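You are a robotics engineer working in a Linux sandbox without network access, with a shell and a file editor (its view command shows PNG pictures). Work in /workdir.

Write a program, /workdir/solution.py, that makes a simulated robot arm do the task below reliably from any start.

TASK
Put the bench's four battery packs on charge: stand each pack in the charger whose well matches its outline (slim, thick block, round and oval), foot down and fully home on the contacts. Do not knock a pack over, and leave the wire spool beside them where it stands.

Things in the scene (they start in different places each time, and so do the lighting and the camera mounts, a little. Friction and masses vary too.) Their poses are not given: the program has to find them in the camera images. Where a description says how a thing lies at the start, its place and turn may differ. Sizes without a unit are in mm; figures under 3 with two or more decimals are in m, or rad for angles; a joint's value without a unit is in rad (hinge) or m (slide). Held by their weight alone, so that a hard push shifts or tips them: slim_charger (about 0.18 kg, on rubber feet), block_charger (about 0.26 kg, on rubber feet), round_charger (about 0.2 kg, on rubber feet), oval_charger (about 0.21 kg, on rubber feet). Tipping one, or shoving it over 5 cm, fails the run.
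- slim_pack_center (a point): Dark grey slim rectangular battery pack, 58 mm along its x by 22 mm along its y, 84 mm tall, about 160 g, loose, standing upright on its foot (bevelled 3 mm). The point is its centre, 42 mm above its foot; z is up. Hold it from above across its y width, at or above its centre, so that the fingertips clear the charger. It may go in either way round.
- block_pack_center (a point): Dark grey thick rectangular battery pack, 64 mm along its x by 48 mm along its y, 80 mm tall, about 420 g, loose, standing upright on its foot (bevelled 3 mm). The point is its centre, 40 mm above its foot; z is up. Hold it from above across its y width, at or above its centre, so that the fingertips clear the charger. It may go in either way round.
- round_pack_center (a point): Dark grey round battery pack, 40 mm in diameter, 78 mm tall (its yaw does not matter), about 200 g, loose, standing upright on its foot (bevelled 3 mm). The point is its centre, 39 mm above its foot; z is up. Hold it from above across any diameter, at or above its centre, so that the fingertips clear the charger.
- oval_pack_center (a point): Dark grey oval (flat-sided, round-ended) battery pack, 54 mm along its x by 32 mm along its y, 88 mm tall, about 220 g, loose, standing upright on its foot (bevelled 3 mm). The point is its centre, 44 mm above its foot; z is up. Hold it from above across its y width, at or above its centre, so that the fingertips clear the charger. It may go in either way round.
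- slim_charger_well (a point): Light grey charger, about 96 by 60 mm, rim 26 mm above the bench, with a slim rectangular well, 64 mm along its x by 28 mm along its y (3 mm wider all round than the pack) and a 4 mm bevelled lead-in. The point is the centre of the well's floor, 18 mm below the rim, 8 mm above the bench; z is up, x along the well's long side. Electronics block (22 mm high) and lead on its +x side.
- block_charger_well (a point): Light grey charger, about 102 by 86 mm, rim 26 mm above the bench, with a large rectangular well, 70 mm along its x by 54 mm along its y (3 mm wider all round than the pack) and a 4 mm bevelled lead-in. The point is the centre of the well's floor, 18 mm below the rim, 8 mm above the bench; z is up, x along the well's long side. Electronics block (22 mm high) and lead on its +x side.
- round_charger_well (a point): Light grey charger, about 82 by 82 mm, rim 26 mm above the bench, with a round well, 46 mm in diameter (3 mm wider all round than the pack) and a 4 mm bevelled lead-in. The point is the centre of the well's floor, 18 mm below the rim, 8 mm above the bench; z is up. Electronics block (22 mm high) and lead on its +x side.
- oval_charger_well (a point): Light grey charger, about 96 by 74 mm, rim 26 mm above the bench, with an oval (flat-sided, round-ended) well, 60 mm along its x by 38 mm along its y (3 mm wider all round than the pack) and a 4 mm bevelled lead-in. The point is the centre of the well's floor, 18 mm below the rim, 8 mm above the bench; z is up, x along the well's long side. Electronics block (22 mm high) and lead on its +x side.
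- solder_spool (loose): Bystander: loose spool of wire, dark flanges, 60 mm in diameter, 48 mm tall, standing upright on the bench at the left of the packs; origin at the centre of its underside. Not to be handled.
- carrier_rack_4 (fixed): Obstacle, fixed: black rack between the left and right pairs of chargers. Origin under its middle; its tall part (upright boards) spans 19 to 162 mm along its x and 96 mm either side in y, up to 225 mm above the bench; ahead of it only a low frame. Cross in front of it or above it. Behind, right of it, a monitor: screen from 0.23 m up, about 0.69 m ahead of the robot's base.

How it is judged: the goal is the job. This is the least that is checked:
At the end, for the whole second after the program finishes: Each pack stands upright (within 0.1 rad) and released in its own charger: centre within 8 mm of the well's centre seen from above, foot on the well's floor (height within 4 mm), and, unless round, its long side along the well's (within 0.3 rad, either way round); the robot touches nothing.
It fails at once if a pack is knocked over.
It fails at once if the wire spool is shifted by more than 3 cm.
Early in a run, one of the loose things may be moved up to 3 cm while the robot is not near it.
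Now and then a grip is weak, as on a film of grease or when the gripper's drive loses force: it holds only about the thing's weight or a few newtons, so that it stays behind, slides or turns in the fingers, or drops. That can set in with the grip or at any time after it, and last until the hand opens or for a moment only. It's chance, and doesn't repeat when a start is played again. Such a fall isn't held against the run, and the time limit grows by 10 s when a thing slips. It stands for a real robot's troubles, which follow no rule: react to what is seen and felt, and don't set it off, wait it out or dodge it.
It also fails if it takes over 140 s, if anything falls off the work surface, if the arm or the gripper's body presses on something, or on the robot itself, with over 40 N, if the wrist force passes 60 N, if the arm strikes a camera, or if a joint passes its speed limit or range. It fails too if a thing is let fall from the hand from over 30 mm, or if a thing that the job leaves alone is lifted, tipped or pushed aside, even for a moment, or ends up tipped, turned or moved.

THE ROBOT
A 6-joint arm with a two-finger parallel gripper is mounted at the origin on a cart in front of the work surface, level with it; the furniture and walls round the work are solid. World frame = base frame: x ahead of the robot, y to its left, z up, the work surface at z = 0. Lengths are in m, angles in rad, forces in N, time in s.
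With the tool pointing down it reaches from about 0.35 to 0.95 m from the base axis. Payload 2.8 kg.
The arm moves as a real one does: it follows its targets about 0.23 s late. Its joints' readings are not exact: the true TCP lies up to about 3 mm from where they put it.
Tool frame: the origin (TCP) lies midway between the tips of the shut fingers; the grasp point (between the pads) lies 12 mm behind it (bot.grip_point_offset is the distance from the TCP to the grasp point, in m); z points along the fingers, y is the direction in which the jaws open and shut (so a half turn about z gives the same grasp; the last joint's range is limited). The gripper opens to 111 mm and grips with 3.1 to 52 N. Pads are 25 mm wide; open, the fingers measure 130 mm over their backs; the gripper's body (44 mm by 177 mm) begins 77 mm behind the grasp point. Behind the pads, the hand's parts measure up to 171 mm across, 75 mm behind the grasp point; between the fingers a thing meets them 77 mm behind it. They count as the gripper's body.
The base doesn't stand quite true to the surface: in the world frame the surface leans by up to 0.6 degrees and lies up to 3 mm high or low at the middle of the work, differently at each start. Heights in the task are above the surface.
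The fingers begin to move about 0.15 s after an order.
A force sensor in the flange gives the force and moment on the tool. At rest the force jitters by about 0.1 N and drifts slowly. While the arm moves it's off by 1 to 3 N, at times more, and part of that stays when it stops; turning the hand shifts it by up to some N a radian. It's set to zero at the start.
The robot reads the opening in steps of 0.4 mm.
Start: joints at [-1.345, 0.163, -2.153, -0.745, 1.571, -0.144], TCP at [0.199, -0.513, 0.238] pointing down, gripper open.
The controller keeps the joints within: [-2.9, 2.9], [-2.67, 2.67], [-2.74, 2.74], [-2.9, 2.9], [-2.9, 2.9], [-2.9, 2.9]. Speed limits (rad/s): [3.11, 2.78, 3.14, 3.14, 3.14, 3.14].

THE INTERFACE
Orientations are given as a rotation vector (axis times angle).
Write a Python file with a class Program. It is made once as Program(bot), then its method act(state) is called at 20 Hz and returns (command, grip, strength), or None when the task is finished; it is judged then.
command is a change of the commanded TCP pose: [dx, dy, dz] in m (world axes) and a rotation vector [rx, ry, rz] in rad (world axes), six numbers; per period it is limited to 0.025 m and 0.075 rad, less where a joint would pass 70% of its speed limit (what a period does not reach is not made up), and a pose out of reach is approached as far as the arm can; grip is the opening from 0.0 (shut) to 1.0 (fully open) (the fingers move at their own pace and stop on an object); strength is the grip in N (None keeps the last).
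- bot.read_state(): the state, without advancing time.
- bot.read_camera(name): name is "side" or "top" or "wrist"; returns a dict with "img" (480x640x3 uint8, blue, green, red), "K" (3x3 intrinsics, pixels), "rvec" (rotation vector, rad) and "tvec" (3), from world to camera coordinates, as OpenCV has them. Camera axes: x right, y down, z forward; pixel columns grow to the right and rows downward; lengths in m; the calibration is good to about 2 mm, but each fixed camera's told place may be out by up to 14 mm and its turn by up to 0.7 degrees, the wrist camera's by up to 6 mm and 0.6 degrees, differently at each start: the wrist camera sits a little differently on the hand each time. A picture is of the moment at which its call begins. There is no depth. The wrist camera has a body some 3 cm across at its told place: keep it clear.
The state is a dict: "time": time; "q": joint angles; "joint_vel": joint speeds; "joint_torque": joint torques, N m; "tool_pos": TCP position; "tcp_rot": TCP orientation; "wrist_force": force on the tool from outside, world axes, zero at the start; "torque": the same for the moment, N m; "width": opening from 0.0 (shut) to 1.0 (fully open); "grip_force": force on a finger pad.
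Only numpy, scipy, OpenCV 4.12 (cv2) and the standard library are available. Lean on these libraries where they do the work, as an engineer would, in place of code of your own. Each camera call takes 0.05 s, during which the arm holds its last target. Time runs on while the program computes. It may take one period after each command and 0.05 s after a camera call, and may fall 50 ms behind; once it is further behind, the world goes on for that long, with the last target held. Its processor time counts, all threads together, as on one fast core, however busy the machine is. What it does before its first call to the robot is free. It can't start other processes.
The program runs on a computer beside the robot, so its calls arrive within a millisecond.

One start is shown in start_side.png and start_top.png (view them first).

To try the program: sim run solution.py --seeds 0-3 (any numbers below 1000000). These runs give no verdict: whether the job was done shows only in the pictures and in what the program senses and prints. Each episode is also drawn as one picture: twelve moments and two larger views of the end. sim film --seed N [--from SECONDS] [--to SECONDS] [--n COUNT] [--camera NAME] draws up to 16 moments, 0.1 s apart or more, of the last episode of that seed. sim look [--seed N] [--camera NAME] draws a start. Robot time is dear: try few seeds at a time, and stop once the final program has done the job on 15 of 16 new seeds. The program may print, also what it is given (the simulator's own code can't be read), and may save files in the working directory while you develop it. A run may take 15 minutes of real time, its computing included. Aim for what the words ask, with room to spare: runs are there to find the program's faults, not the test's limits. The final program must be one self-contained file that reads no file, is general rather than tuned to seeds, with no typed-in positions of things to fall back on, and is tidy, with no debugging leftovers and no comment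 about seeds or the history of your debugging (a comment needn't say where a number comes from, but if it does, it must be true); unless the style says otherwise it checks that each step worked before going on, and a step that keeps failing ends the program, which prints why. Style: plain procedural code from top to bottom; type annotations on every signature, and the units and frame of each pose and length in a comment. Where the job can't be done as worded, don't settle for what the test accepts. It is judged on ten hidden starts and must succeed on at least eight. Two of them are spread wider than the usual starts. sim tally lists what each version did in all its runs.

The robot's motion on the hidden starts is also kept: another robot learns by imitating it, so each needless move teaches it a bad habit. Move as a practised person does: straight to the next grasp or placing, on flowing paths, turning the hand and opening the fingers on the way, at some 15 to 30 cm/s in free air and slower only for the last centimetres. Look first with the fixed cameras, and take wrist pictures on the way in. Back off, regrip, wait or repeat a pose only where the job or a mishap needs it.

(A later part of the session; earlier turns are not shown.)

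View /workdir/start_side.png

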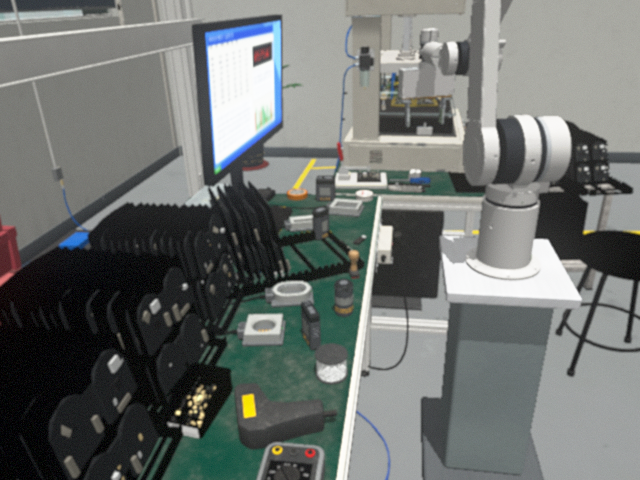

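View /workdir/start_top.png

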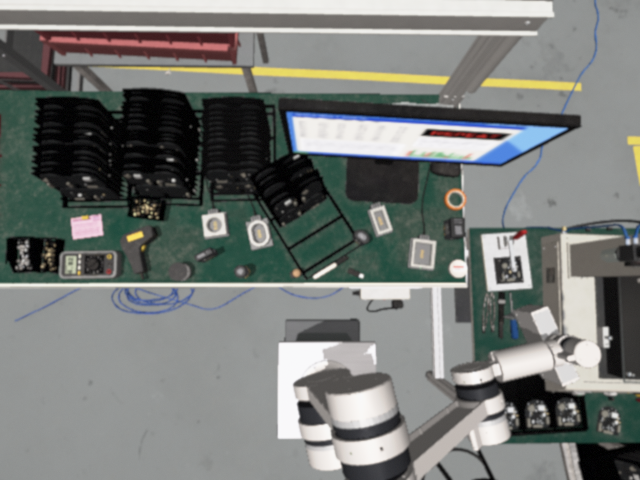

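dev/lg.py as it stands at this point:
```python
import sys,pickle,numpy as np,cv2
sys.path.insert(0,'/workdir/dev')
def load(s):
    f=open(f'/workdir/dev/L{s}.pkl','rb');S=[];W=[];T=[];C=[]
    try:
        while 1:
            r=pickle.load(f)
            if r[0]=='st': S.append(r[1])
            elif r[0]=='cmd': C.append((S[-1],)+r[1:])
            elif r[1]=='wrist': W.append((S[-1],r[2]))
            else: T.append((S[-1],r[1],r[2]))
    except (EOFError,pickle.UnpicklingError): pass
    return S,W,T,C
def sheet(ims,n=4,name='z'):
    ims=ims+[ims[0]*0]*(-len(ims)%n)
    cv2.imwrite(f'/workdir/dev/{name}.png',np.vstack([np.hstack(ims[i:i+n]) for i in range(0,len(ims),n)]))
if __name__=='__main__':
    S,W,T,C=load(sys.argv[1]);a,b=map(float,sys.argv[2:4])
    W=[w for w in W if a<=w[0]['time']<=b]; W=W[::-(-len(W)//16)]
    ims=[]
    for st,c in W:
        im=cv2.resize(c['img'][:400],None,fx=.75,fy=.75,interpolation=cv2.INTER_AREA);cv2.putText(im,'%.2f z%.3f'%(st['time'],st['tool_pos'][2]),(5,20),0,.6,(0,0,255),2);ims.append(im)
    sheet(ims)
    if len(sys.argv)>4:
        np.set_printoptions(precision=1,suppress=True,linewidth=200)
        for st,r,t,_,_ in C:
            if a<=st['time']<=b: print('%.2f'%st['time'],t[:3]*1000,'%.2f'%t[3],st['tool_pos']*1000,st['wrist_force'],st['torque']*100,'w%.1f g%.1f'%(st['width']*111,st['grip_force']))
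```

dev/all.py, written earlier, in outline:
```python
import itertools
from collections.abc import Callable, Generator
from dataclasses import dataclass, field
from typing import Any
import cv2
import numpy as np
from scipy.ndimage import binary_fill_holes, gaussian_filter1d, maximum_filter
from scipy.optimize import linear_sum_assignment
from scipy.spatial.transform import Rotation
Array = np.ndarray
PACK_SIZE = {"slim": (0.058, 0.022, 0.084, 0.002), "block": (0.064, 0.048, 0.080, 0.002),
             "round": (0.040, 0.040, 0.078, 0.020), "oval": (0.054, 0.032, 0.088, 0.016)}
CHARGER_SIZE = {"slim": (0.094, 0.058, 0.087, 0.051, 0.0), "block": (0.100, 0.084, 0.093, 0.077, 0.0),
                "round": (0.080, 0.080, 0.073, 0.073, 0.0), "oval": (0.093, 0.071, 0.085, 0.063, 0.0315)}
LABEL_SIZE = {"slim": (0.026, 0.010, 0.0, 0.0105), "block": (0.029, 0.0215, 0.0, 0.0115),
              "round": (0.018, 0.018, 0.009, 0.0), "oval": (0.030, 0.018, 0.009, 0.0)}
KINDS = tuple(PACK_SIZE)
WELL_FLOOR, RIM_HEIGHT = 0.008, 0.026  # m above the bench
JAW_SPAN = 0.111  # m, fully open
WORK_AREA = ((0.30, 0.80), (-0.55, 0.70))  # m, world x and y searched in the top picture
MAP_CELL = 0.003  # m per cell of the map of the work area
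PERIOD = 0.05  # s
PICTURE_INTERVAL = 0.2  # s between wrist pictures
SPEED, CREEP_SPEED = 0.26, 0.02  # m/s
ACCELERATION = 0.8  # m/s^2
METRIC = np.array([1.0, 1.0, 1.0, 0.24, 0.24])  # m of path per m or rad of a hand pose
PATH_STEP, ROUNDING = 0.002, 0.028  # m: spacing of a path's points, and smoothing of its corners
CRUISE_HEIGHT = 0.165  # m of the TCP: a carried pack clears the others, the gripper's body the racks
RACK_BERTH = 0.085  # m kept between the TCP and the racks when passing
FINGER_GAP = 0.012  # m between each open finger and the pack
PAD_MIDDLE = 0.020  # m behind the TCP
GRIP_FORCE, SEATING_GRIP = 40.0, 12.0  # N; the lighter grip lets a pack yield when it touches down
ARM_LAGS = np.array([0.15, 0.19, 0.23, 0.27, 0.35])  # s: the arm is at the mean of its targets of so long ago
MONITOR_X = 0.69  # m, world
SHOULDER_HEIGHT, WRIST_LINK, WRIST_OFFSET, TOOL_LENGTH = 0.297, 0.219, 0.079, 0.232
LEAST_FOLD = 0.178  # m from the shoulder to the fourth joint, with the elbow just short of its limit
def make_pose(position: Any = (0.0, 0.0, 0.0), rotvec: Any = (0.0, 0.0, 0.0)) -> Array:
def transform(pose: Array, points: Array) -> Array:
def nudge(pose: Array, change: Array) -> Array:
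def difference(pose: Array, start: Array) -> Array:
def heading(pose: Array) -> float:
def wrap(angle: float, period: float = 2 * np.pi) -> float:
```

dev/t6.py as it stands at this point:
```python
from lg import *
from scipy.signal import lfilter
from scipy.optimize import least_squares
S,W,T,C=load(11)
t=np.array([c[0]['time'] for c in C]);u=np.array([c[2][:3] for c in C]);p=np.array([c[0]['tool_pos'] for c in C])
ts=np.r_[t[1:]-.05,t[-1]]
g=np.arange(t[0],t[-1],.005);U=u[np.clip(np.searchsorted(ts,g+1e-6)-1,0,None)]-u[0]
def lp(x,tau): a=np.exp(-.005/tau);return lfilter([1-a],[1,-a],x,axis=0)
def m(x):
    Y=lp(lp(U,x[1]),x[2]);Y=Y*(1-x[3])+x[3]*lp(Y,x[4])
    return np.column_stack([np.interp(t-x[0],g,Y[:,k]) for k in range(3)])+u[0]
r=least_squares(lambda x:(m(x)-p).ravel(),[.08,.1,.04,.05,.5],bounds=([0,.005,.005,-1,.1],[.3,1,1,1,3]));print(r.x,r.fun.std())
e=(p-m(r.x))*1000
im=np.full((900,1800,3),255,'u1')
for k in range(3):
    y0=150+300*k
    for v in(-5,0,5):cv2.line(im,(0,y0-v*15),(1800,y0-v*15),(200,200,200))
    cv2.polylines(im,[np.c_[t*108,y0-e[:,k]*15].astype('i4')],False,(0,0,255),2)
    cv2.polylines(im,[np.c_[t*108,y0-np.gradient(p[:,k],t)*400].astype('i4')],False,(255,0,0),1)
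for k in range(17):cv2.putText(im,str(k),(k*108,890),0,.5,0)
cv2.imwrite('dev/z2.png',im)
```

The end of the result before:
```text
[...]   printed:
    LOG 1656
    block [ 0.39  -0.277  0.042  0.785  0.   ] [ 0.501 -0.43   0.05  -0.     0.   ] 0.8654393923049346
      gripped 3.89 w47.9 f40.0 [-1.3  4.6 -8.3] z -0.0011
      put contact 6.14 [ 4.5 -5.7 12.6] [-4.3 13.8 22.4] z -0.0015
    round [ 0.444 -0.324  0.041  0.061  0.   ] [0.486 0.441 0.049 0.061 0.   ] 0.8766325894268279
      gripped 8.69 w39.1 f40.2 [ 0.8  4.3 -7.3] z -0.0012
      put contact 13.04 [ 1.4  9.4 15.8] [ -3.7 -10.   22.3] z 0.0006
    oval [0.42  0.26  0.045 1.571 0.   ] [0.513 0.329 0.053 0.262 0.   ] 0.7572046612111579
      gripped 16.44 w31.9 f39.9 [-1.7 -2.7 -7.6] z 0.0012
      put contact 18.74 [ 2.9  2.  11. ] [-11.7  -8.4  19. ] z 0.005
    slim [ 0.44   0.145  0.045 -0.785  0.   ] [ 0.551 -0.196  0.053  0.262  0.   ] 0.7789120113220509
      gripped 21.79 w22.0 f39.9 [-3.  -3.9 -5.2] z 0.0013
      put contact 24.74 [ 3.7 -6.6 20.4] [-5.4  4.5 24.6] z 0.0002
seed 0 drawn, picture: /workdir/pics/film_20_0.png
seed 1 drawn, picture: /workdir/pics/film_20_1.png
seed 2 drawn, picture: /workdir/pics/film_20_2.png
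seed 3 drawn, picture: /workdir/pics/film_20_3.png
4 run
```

```bash
cd /workdir; cat > dev/t6.py <<'E'
from lg import *
from scipy.optimize import nnls
A=[];B=[];lags=np.arange(.025,.8,.05);D=[]
for s in sys.argv[1:]:
    S,W,T,C=load(s);C=[c for c in C if c[1] is not None]
    t=np.array([c[0]['time'] for c in C]);p=np.array([c[0]['tool_pos'] for c in C]);u=p[0]+np.cumsum([c[1][0][:3] for c in C],0)
    pic={w[0]['time'] for w in W}; ts=t+np.array([.05*(x in pic) for x in t])
    print(s,np.unique(np.round(t[1:]-ts[:-1],3),return_counts=True))
    U=u[np.clip(np.searchsorted(ts,t[:,None]-lags)-1,0,None)]
    A.append((U-p[:,None]).transpose(0,2,1).reshape(-1,len(lags)));D.append((t,p,U,np.array([c[0]['q'] for c in C])))
A=np.vstack(A);w=nnls(np.vstack([A,100*np.ones(len(lags))]),np.r_[np.zeros(len(A)),100])[0];print(dict(zip(lags.round(3).tolist(),w.round(3).tolist())),w@lags,(A@w).std())
t,p,U,q=D[0];e=(p-(U*w[:,None]).sum(1))*1000
im=np.full((900,1900,3),255,'u1')
for k in range(3):
    y0=150+300*k
    for v in(-5,0,5):cv2.line(im,(0,y0-v*15),(1900,y0-v*15),(200,200,200))
    cv2.polylines(im,[np.c_[t*68,y0-e[:,k]*15].astype('i4')],False,(0,0,255),2)
    cv2.polylines(im,[np.c_[t*68,y0-np.gradient(p[:,k],t)*400].astype('i4')],False,(255,0,0),1)
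for k in range(28):cv2.putText(im,str(k),(k*68,890),0,.5,0)
cv2.imwrite('dev/z2.png',im)
E
python3 dev/t6.py 0 1 2 3 11; python3 dev/t7.py 2 | tail -8; python3 dev/lg.py 2 15.6 18 p
```

View /workdir/dev/z2.png

View /workdir/dev/z.png

```text
0 (array([0.05]), array([394]))
1 (array([0.05]), array([343]))
2 (array([0.05]), array([255]))
3 (array([0.05]), array([398]))
11 (array([0.05]), array([245]))
{0.025: 0.0, 0.075: 0.0, 0.125: 0.072, 0.175: 0.221, 0.225: 0.243, 0.275: 0.202, 0.325: 0.165, 0.375: 0.042, 0.425: 0.019, 0.475: 0.0, 0.525: 0.0, 0.575: 0.0, 0.625: 0.0, 0.675: 0.0, 0.725: 0.0, 0.775: 0.037} 0.2637855086652171 0.002576826211706129
12.37 block 1 [-1.5 -0.1  6.  -0.1  3.   0.1] 0.81 0.68 [1.  1.5 0.6]
12.57 block 1 [-1.1 -0.1  5.9 -0.   3.2  0.1] 0.87 0.68 [0.8 1.5 0.6]
12.77 block 1 [-6.9  0.   1.  -0.  -3.9  0.1] 0.47 0.66 [1.  2.9 0.7]
13.12 block 1 [-5.  -0.   5.2 -0.  -0.6  0.1] 0.19 0.73 [1.1 2.9 0.9]
15.87 slim -1 [-0.3 -0.1  1.9 -0.1 -0.5  0. ] 0.99 0.46 [1.1 3.3 1.2]
16.07 slim -1 [-0.5 -0.1  2.6 -0.  -0.5  0. ] 0.97 0.46 [1.1 3.4 1.2]
16.27 slim -1 [ 1.4 -0.  12.2 -0.  -1.4  0. ] 0.91 0.60 [1.  3.3 1.1]
16.47 slim -1 [-0.7 -0.1  9.3 -0.  -1.1  0. ] 0.32 0.19 [1.4 4.4 1.4]
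15.62 [518.3 319.7  46.7] 1.14 [519.1 314.9  45.4] [-2.3  1.9  0.4] [-0.1 -2.1  1.7] w45.9 g0.0
15.67 [518.3 319.7  46.7] 1.14 [518.1 316.   43. ] [-1.9  3.5  0. ] [-0.6 -1.6  1.8] w43.5 g0.0
15.72 [518.3 319.7  46.7] 1.14 [517.4 316.9  41.4] [-2.2  2.5 -0.2] [-1.4 -2.4  0.7] w38.3 g0.0
15.77 [518.3 319.7  46.7] 1.14 [517.  317.6  40.6] [-2.6  3.8  0.5] [-1.3 -2.6  1.5] w32.7 g0.0
15.82 [518.3 319.7  46.7] 1.14 [516.8 318.2  40.2] [-3.1  3.7  0.1] [-1.6 -2.2  1.9] w26.7 g0.0
15.87 [518.3 319.7  54.7] 1.14 [516.7 318.6  40.1] [-3.5  2.3  3.4] [-30.1   5.9   1.9] w22.0 g40.0
15.97 [518.3 319.7  60.7] 1.14 [516.8 319.   40.1] [-3.1  1.6  5.4] [-38.2  14.    2.5] w22.0 g39.9
16.02 [518.3 319.7  68.8] 1.14 [516.8 319.1  40.1] [-2.4  1.4  6.1] [-39.4  -7.5   3.5] w22.0 g40.0
16.07 [518.3 319.7  91.8] 1.14 [516.7 319.2  40.1] [-2.6  3.1 -0.9] [-7.2 -9.1  2. ] w22.0 g30.0
16.17 [518.2 319.6 105.8] 1.14 [514.8 318.6  43. ] [-3.1  2.7 -2.6] [-2.7 -2.8  2. ] w22.0 g9.2
16.22 [517.9 319.3 118.8] 1.14 [514.8 318.7  48.4] [-2.6  1.7 -1.7] [-1.8 -8.8  0.2] w22.0 g9.1
16.27 [515.6 317.1 140.4] 1.10 [514.6 318.6  56. ] [-1.6  2.5 -2.5] [-1.8 -6.9  1.2] w22.0 g9.1
16.37 [513.7 315.2 147.4] 1.06 [515.2 318.9  78.6] [-2.6  2.3 -0.2] [-0.   3.8  1.5] w22.0 g9.1
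16.42 [511.2 312.8 152.5] 1.02 [516.7 319.6  91.8] [-1.1  2.5  0.5] [-0.2 -4.7  2.5] w16.0 g0.0
16.47 [511.2 312.8 152.5] 1.02 [517.  319.7 104.1] [-2.   0.5 -0.8] [-0.1 -3.6  0.1] w6.0 g0.0
16.57 [511.2 312.8 152.5] 1.02 [515.6 319.1 127.5] [-2.8  1.3  0.3] [-2.1 -1.6  2.1] w0.8 g0.0
16.67 [511.2 312.8 152.5] 1.02 [514.5 318.6 144.7] [-2.5  3.2 -1. ] [-1.8 -1.3  1.4] w0.4 g0.0
16.77 [511.2 312.8 152.5] 1.02 [512.9 317.9 150.6] [-3.2  2.1  0.4] [-1.6 -1.5 -0.6] w0.4 g0.0
16.87 [511.2 312.8 152.5] 1.02 [511.5 317.  150.5] [-2.8  2.1 -0.1] [-0.6 -1.5  0.6] w0.4 g0.0
16.97 [511.2 312.8 152.5] 1.02 [511.5 315.6 150.1] [-1.8  2.6 -0.4] [-1.8 -1.8  1. ] w0.4 g0.0
17.07 [511.2 312.8 152.5] 1.02 [512.  314.5 150.9] [-2.1  3.7 -0.9] [-0.7 -2.2  1.2] w0.4 g0.0
17.17 [511.2 312.8 152.5] 1.02 [512.5 313.9 152.1] [-3.4  3.  -0.5] [-2.3 -2.1  1.6] w0.4 g0.0
17.27 [511.2 312.8 152.5] 1.02 [512.8 313.7 152.7] [-2.5  3.1 -0.7] [-1.7 -2.   1.5] w0.4 g0.0
```

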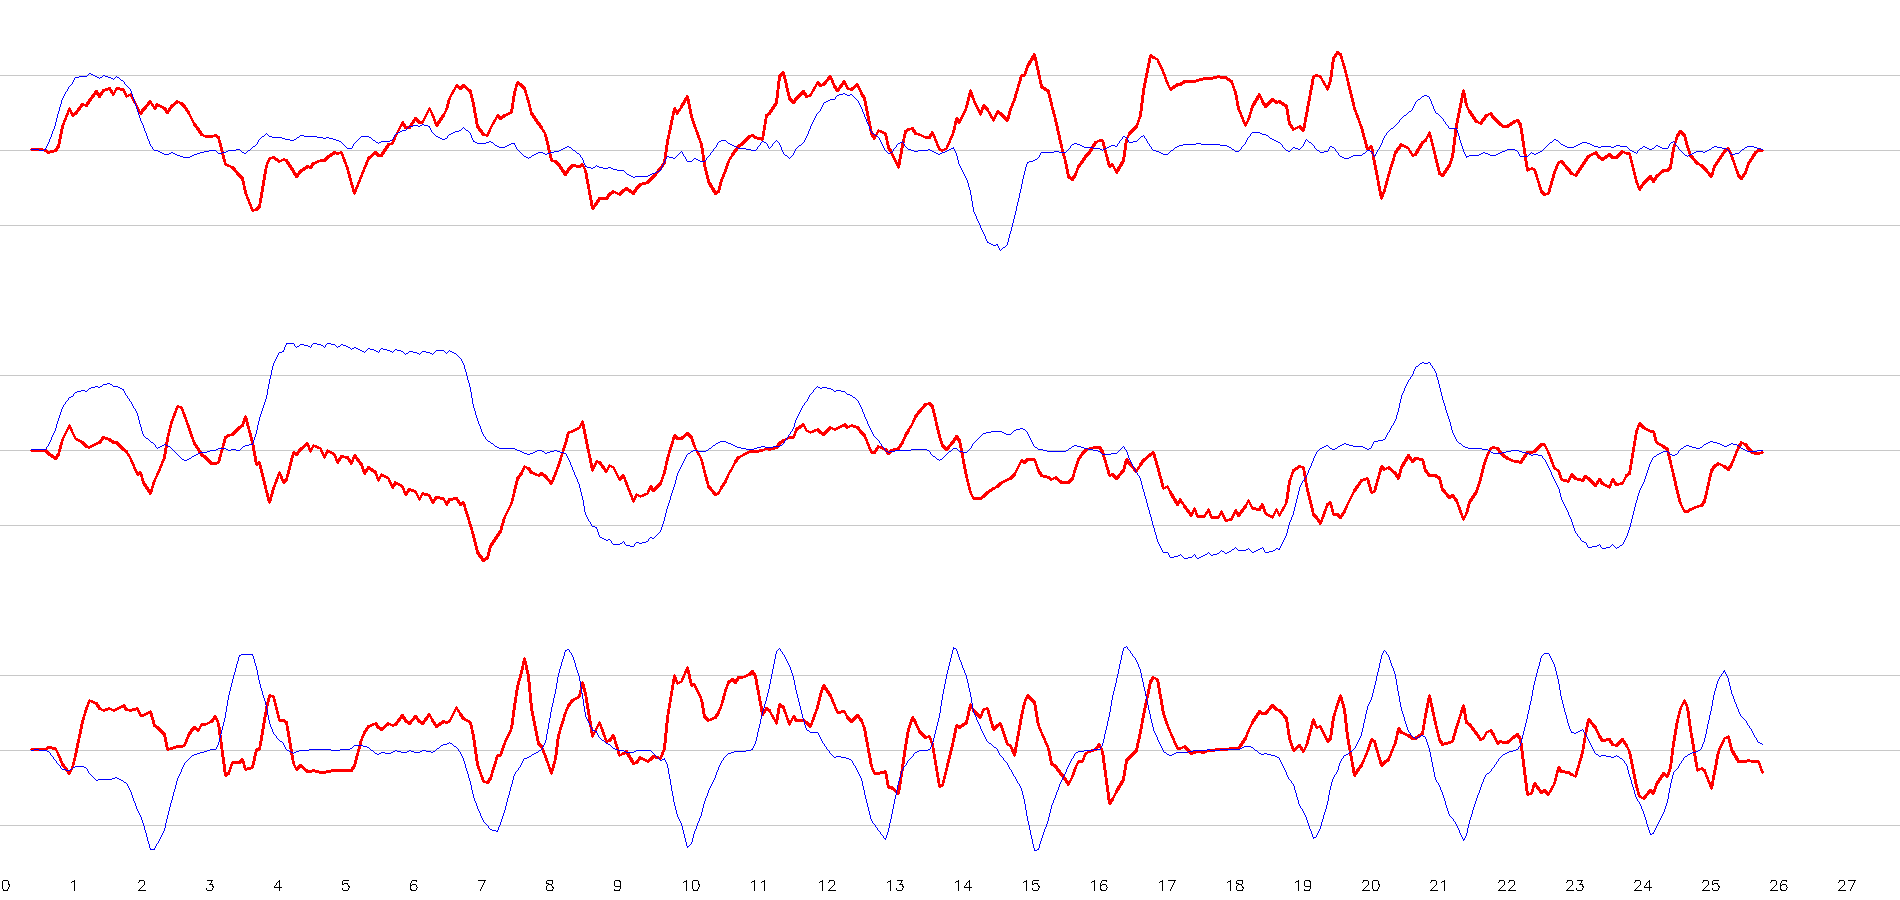

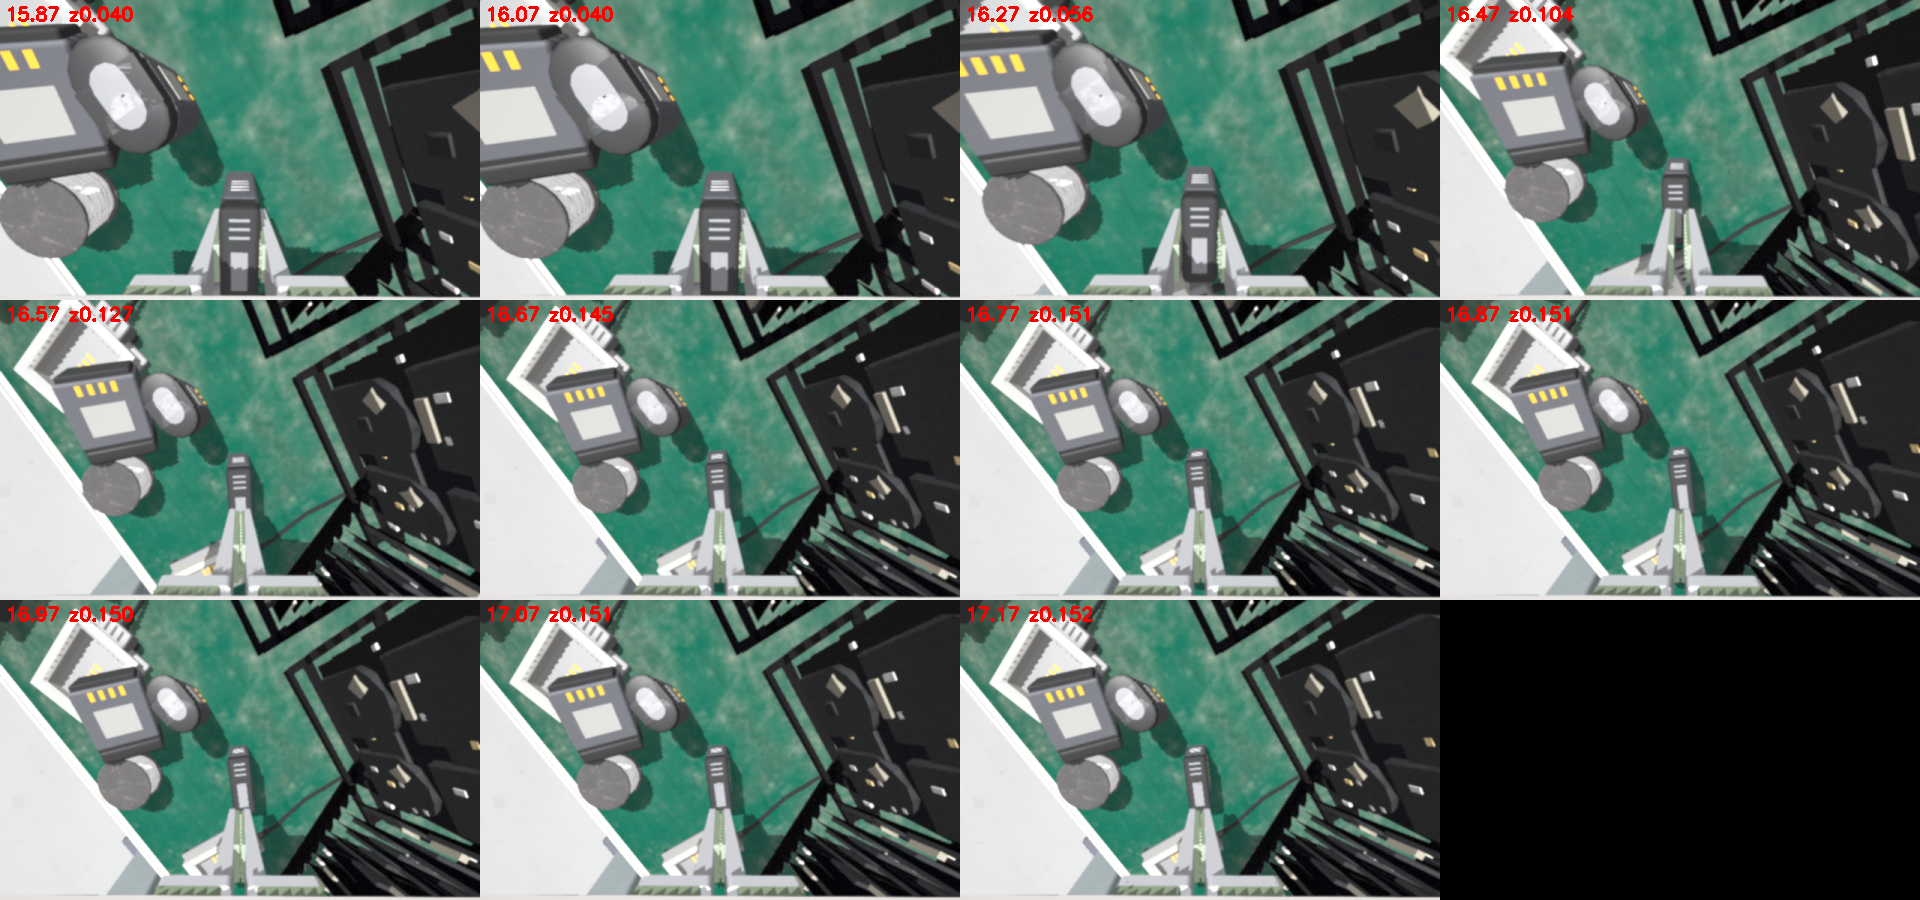

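```bash
cd /workdir; cat > dev/t8.py <<'E'
from lg import *
from scipy.optimize import nnls
from scipy.spatial.transform import Rotation as Ro
def ik(p,R):
    w=p-.2319*R[:,2];r=np.sqrt(w[0]**2+w[1]**2-.0791**2);q1=np.arctan2(w[1],w[0])-np.arctan2(.0791,r)
    up=-R[:,2];ph=np.arctan2(-(up[0]*np.cos(q1)+up[1]*np.sin(q1)),up[2])
    x=r-.2192*np.cos(ph);z=w[2]-.2192*np.sin(ph)-.2974
    q3=-np.arccos((x*x+z*z-.4161**2-.3506**2)/(2*.4161*.3506));q2=np.arctan2(x,z)-np.arctan2(.3506*np.sin(-q3),.4161+.3506*np.cos(q3))
    return [q1,q2,q3,np.pi/2-ph-q2+q3]
lags=np.arange(.025,.8,.05);D=[]
for s in sys.argv[1:]:
    S,W,T,C=load(s);C=[c for c in C if c[1] is not None]
    t=np.array([c[0]['time'] for c in C]);p=np.array([c[0]['tool_pos'] for c in C]);u=p[0]+np.cumsum([c[1][0][:3] for c in C],0)
    R=Ro.from_rotvec(C[0][0]['tcp_rot']);qs=[]
    for c,x in zip(C,u): R=Ro.from_rotvec(c[1][0][3:])*R;qs.append(ik(x,R.as_matrix()))
    qs=np.array(qs);pic={w[0]['time'] for w in W}; ts=t+np.array([.05*(x in pic) for x in t])
    D.append((t,np.array([c[0]['q'][:4] for c in C]),qs[np.clip(np.searchsorted(ts,t[:,None]-lags)-1,0,None)]))
im=np.full((1000,1900,3),255,'u1')
for k in range(4):
    A=np.vstack([U[:,:,k]-q[:,k:k+1] for t,q,U in D]);w=nnls(np.vstack([A,100*np.ones(len(lags))]),np.r_[np.zeros(len(A)),100])[0];print(w.round(2),w@lags,(A@w).std())
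    t,q,U=D[0];e=(q[:,k]-U[:,:,k]@w)*1000;y0=125+250*k
    for v in(-5,0,5):cv2.line(im,(0,y0-v*8),(1900,y0-v*8),(200,200,200))
    cv2.polylines(im,[np.c_[t*68,y0-e*8].astype('i4')],False,(0,0,255),2)
    cv2.polylines(im,[np.c_[t*68,y0-np.gradient(q[:,k],t)*150].astype('i4')],False,(255,0,0),1)
cv2.imwrite('dev/z2.png',im)
E
python3 dev/t8.py 0 1 2 3 11
```

View /workdir/dev/z2.png

```text
[0.   0.   0.08 0.23 0.26 0.18 0.18 0.02 0.   0.   0.   0.   0.   0.01
 0.   0.04] 0.2641955191577875 0.004310797385716389
[0.   0.   0.11 0.21 0.24 0.18 0.11 0.03 0.08 0.   0.   0.   0.   0.
 0.   0.03] 0.26410772635311774 0.006352976451049498
[0.   0.03 0.15 0.2  0.22 0.11 0.09 0.08 0.07 0.   0.   0.   0.01 0.02
 0.02 0.01] 0.2619814111153659 0.0038663337570333267
[0.   0.03 0.18 0.21 0.17 0.13 0.09 0.06 0.   0.06 0.03 0.   0.   0.
 0.   0.04] 0.2615001328050834 0.006710568226265353
```

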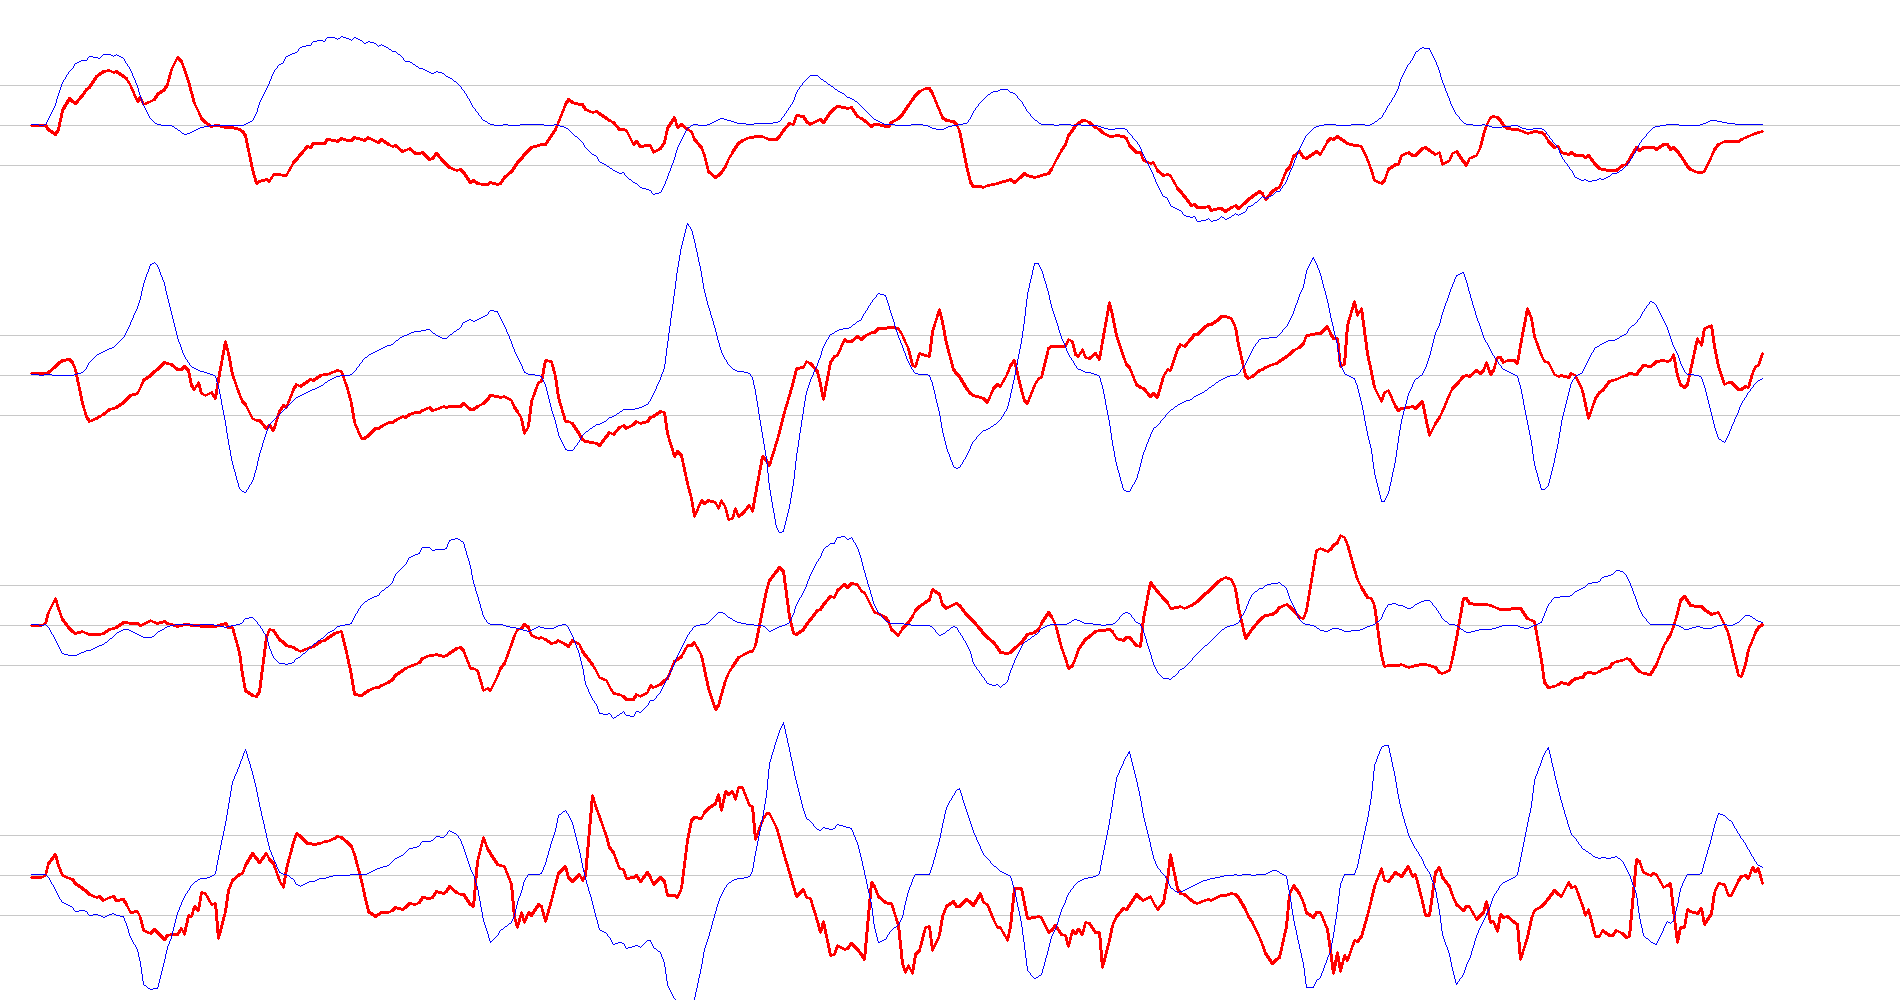

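```bash
cd /workdir; cat > dev/t9.py <<'E'
from lg import *
from all import *
import all as A
np.set_printoptions(precision=1,suppress=True,linewidth=200)
out={}
for s in (0,1,2,3,11):
  S,W,T,C=load(s);M=calibrate_mount(W[0][1],W[0][0]);prev=0
  for st,c in W[1:]:
    w=st['width']*JAW_SPAN
    if st['grip_force']>5 and not prev:
        kind=min(KINDS,key=lambda k:abs(PACK_SIZE[k][1]-w));cm=[x for x in C if x[0]['time']>=st['time']][0]
        held=np.linalg.inv(tool_pose(st))@make_pose(cm[3][kind][:3,3],(0,0,cm[2][3]));held[1,3]=0
        v=make_view(c);v.camera=M
        for q in hand_parts(w): fill_hull(v.clear,project(v,q),0)
        fs={e:fit_outline(v,[label_shape(kind,e)],held,variances(.003,.002,.003,1e-4,1e-4,.01),(8,5,3)) for e in (1,-1)}
        e=max(fs,key=lambda e:fs[e].support);sh=label_shape(kind,e);f=fs[e]
        pts,n=silhouette(v,sh,f.pose);px=project(v,transform(f.pose,pts));o,fo,_=find_edges(v,sh,px,n,3);E=(px+o[:,None]*n)[fo]
        cam=np.linalg.inv(held)@M;r=np.c_[E,np.ones(len(E))]@np.linalg.inv(v.lens).T@cam[:3,:3].T
        X=(cam[:3,3]+r*(PACK_SIZE[kind][2]-cam[2,3])/r[:,2:])*1000
        lo,hi=np.percentile(X[:,:2],[3,97],axis=0);out.setdefault(kind,[]).append((s,e,hi-lo,(hi+lo)/2,round(f.support,2),round(fs[-e].support,2),round(f.sight,2)))
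    prev=st['grip_force']>5
for k in out:
    print(k,LABEL_SIZE[k])
    for r in out[k]: print('  ',*r)
E
python3 dev/t9.py
```

```text
round (0.018, 0.018, 0.009, 0.0)
   0 1 [18.1 17.8] [-0.3 -0.2] 1.0 1.0 1.0
   1 1 [18.1 17.8] [0.4 0.2] 1.0 1.0 1.0
   2 1 [18.1 17.9] [-0.5  0. ] 1.0 1.0 1.0
   3 1 [17.7 17.6] [0.3 0.1] 1.0 1.0 1.0
slim (0.026, 0.01, 0.0, 0.0105)
   0 1 [25.1  9.6] [ 8.9 -0.2] 0.99 0.33 1.0
   1 1 [24.6  9.5] [8.7 0. ] 0.83 0.37 0.88
   2 -1 [15.6  9.5] [-3.5  0.3] 1.0 0.5 0.61
   3 -1 [14.2  9.3] [-1.5 -0.2] 1.0 0.44 0.56
block (0.029, 0.0215, 0.0, 0.0115)
   0 -1 [21.2 20.4] [-5.6 -0.3] 1.0 0.41 0.69
   1 1 [27.3 20.4] [9.1 0.2] 0.96 0.13 1.0
   2 1 [27.1 20.4] [9.  0.1] 0.8 0.15 1.0
   3 1 [27.  20.2] [8.6 0.3] 0.75 0.19 1.0
   11 1 [27.3 20.5] [8.5 0.2] 0.76 0.35 1.0
oval (0.03, 0.018, 0.009, 0.0)
   0 1 [22.8 16.1] [ 3.9 -0.2] 0.33 0.33 0.75
   1 1 [19.9 16.3] [5.6 0.4] 0.4 0.4 0.65
   3 1 [24.5 16.1] [4.1 0.4] 0.35 0.35 0.79
   11 1 [29.2 16.3] [0.1 0.5] 0.55 0.55 1.0
```

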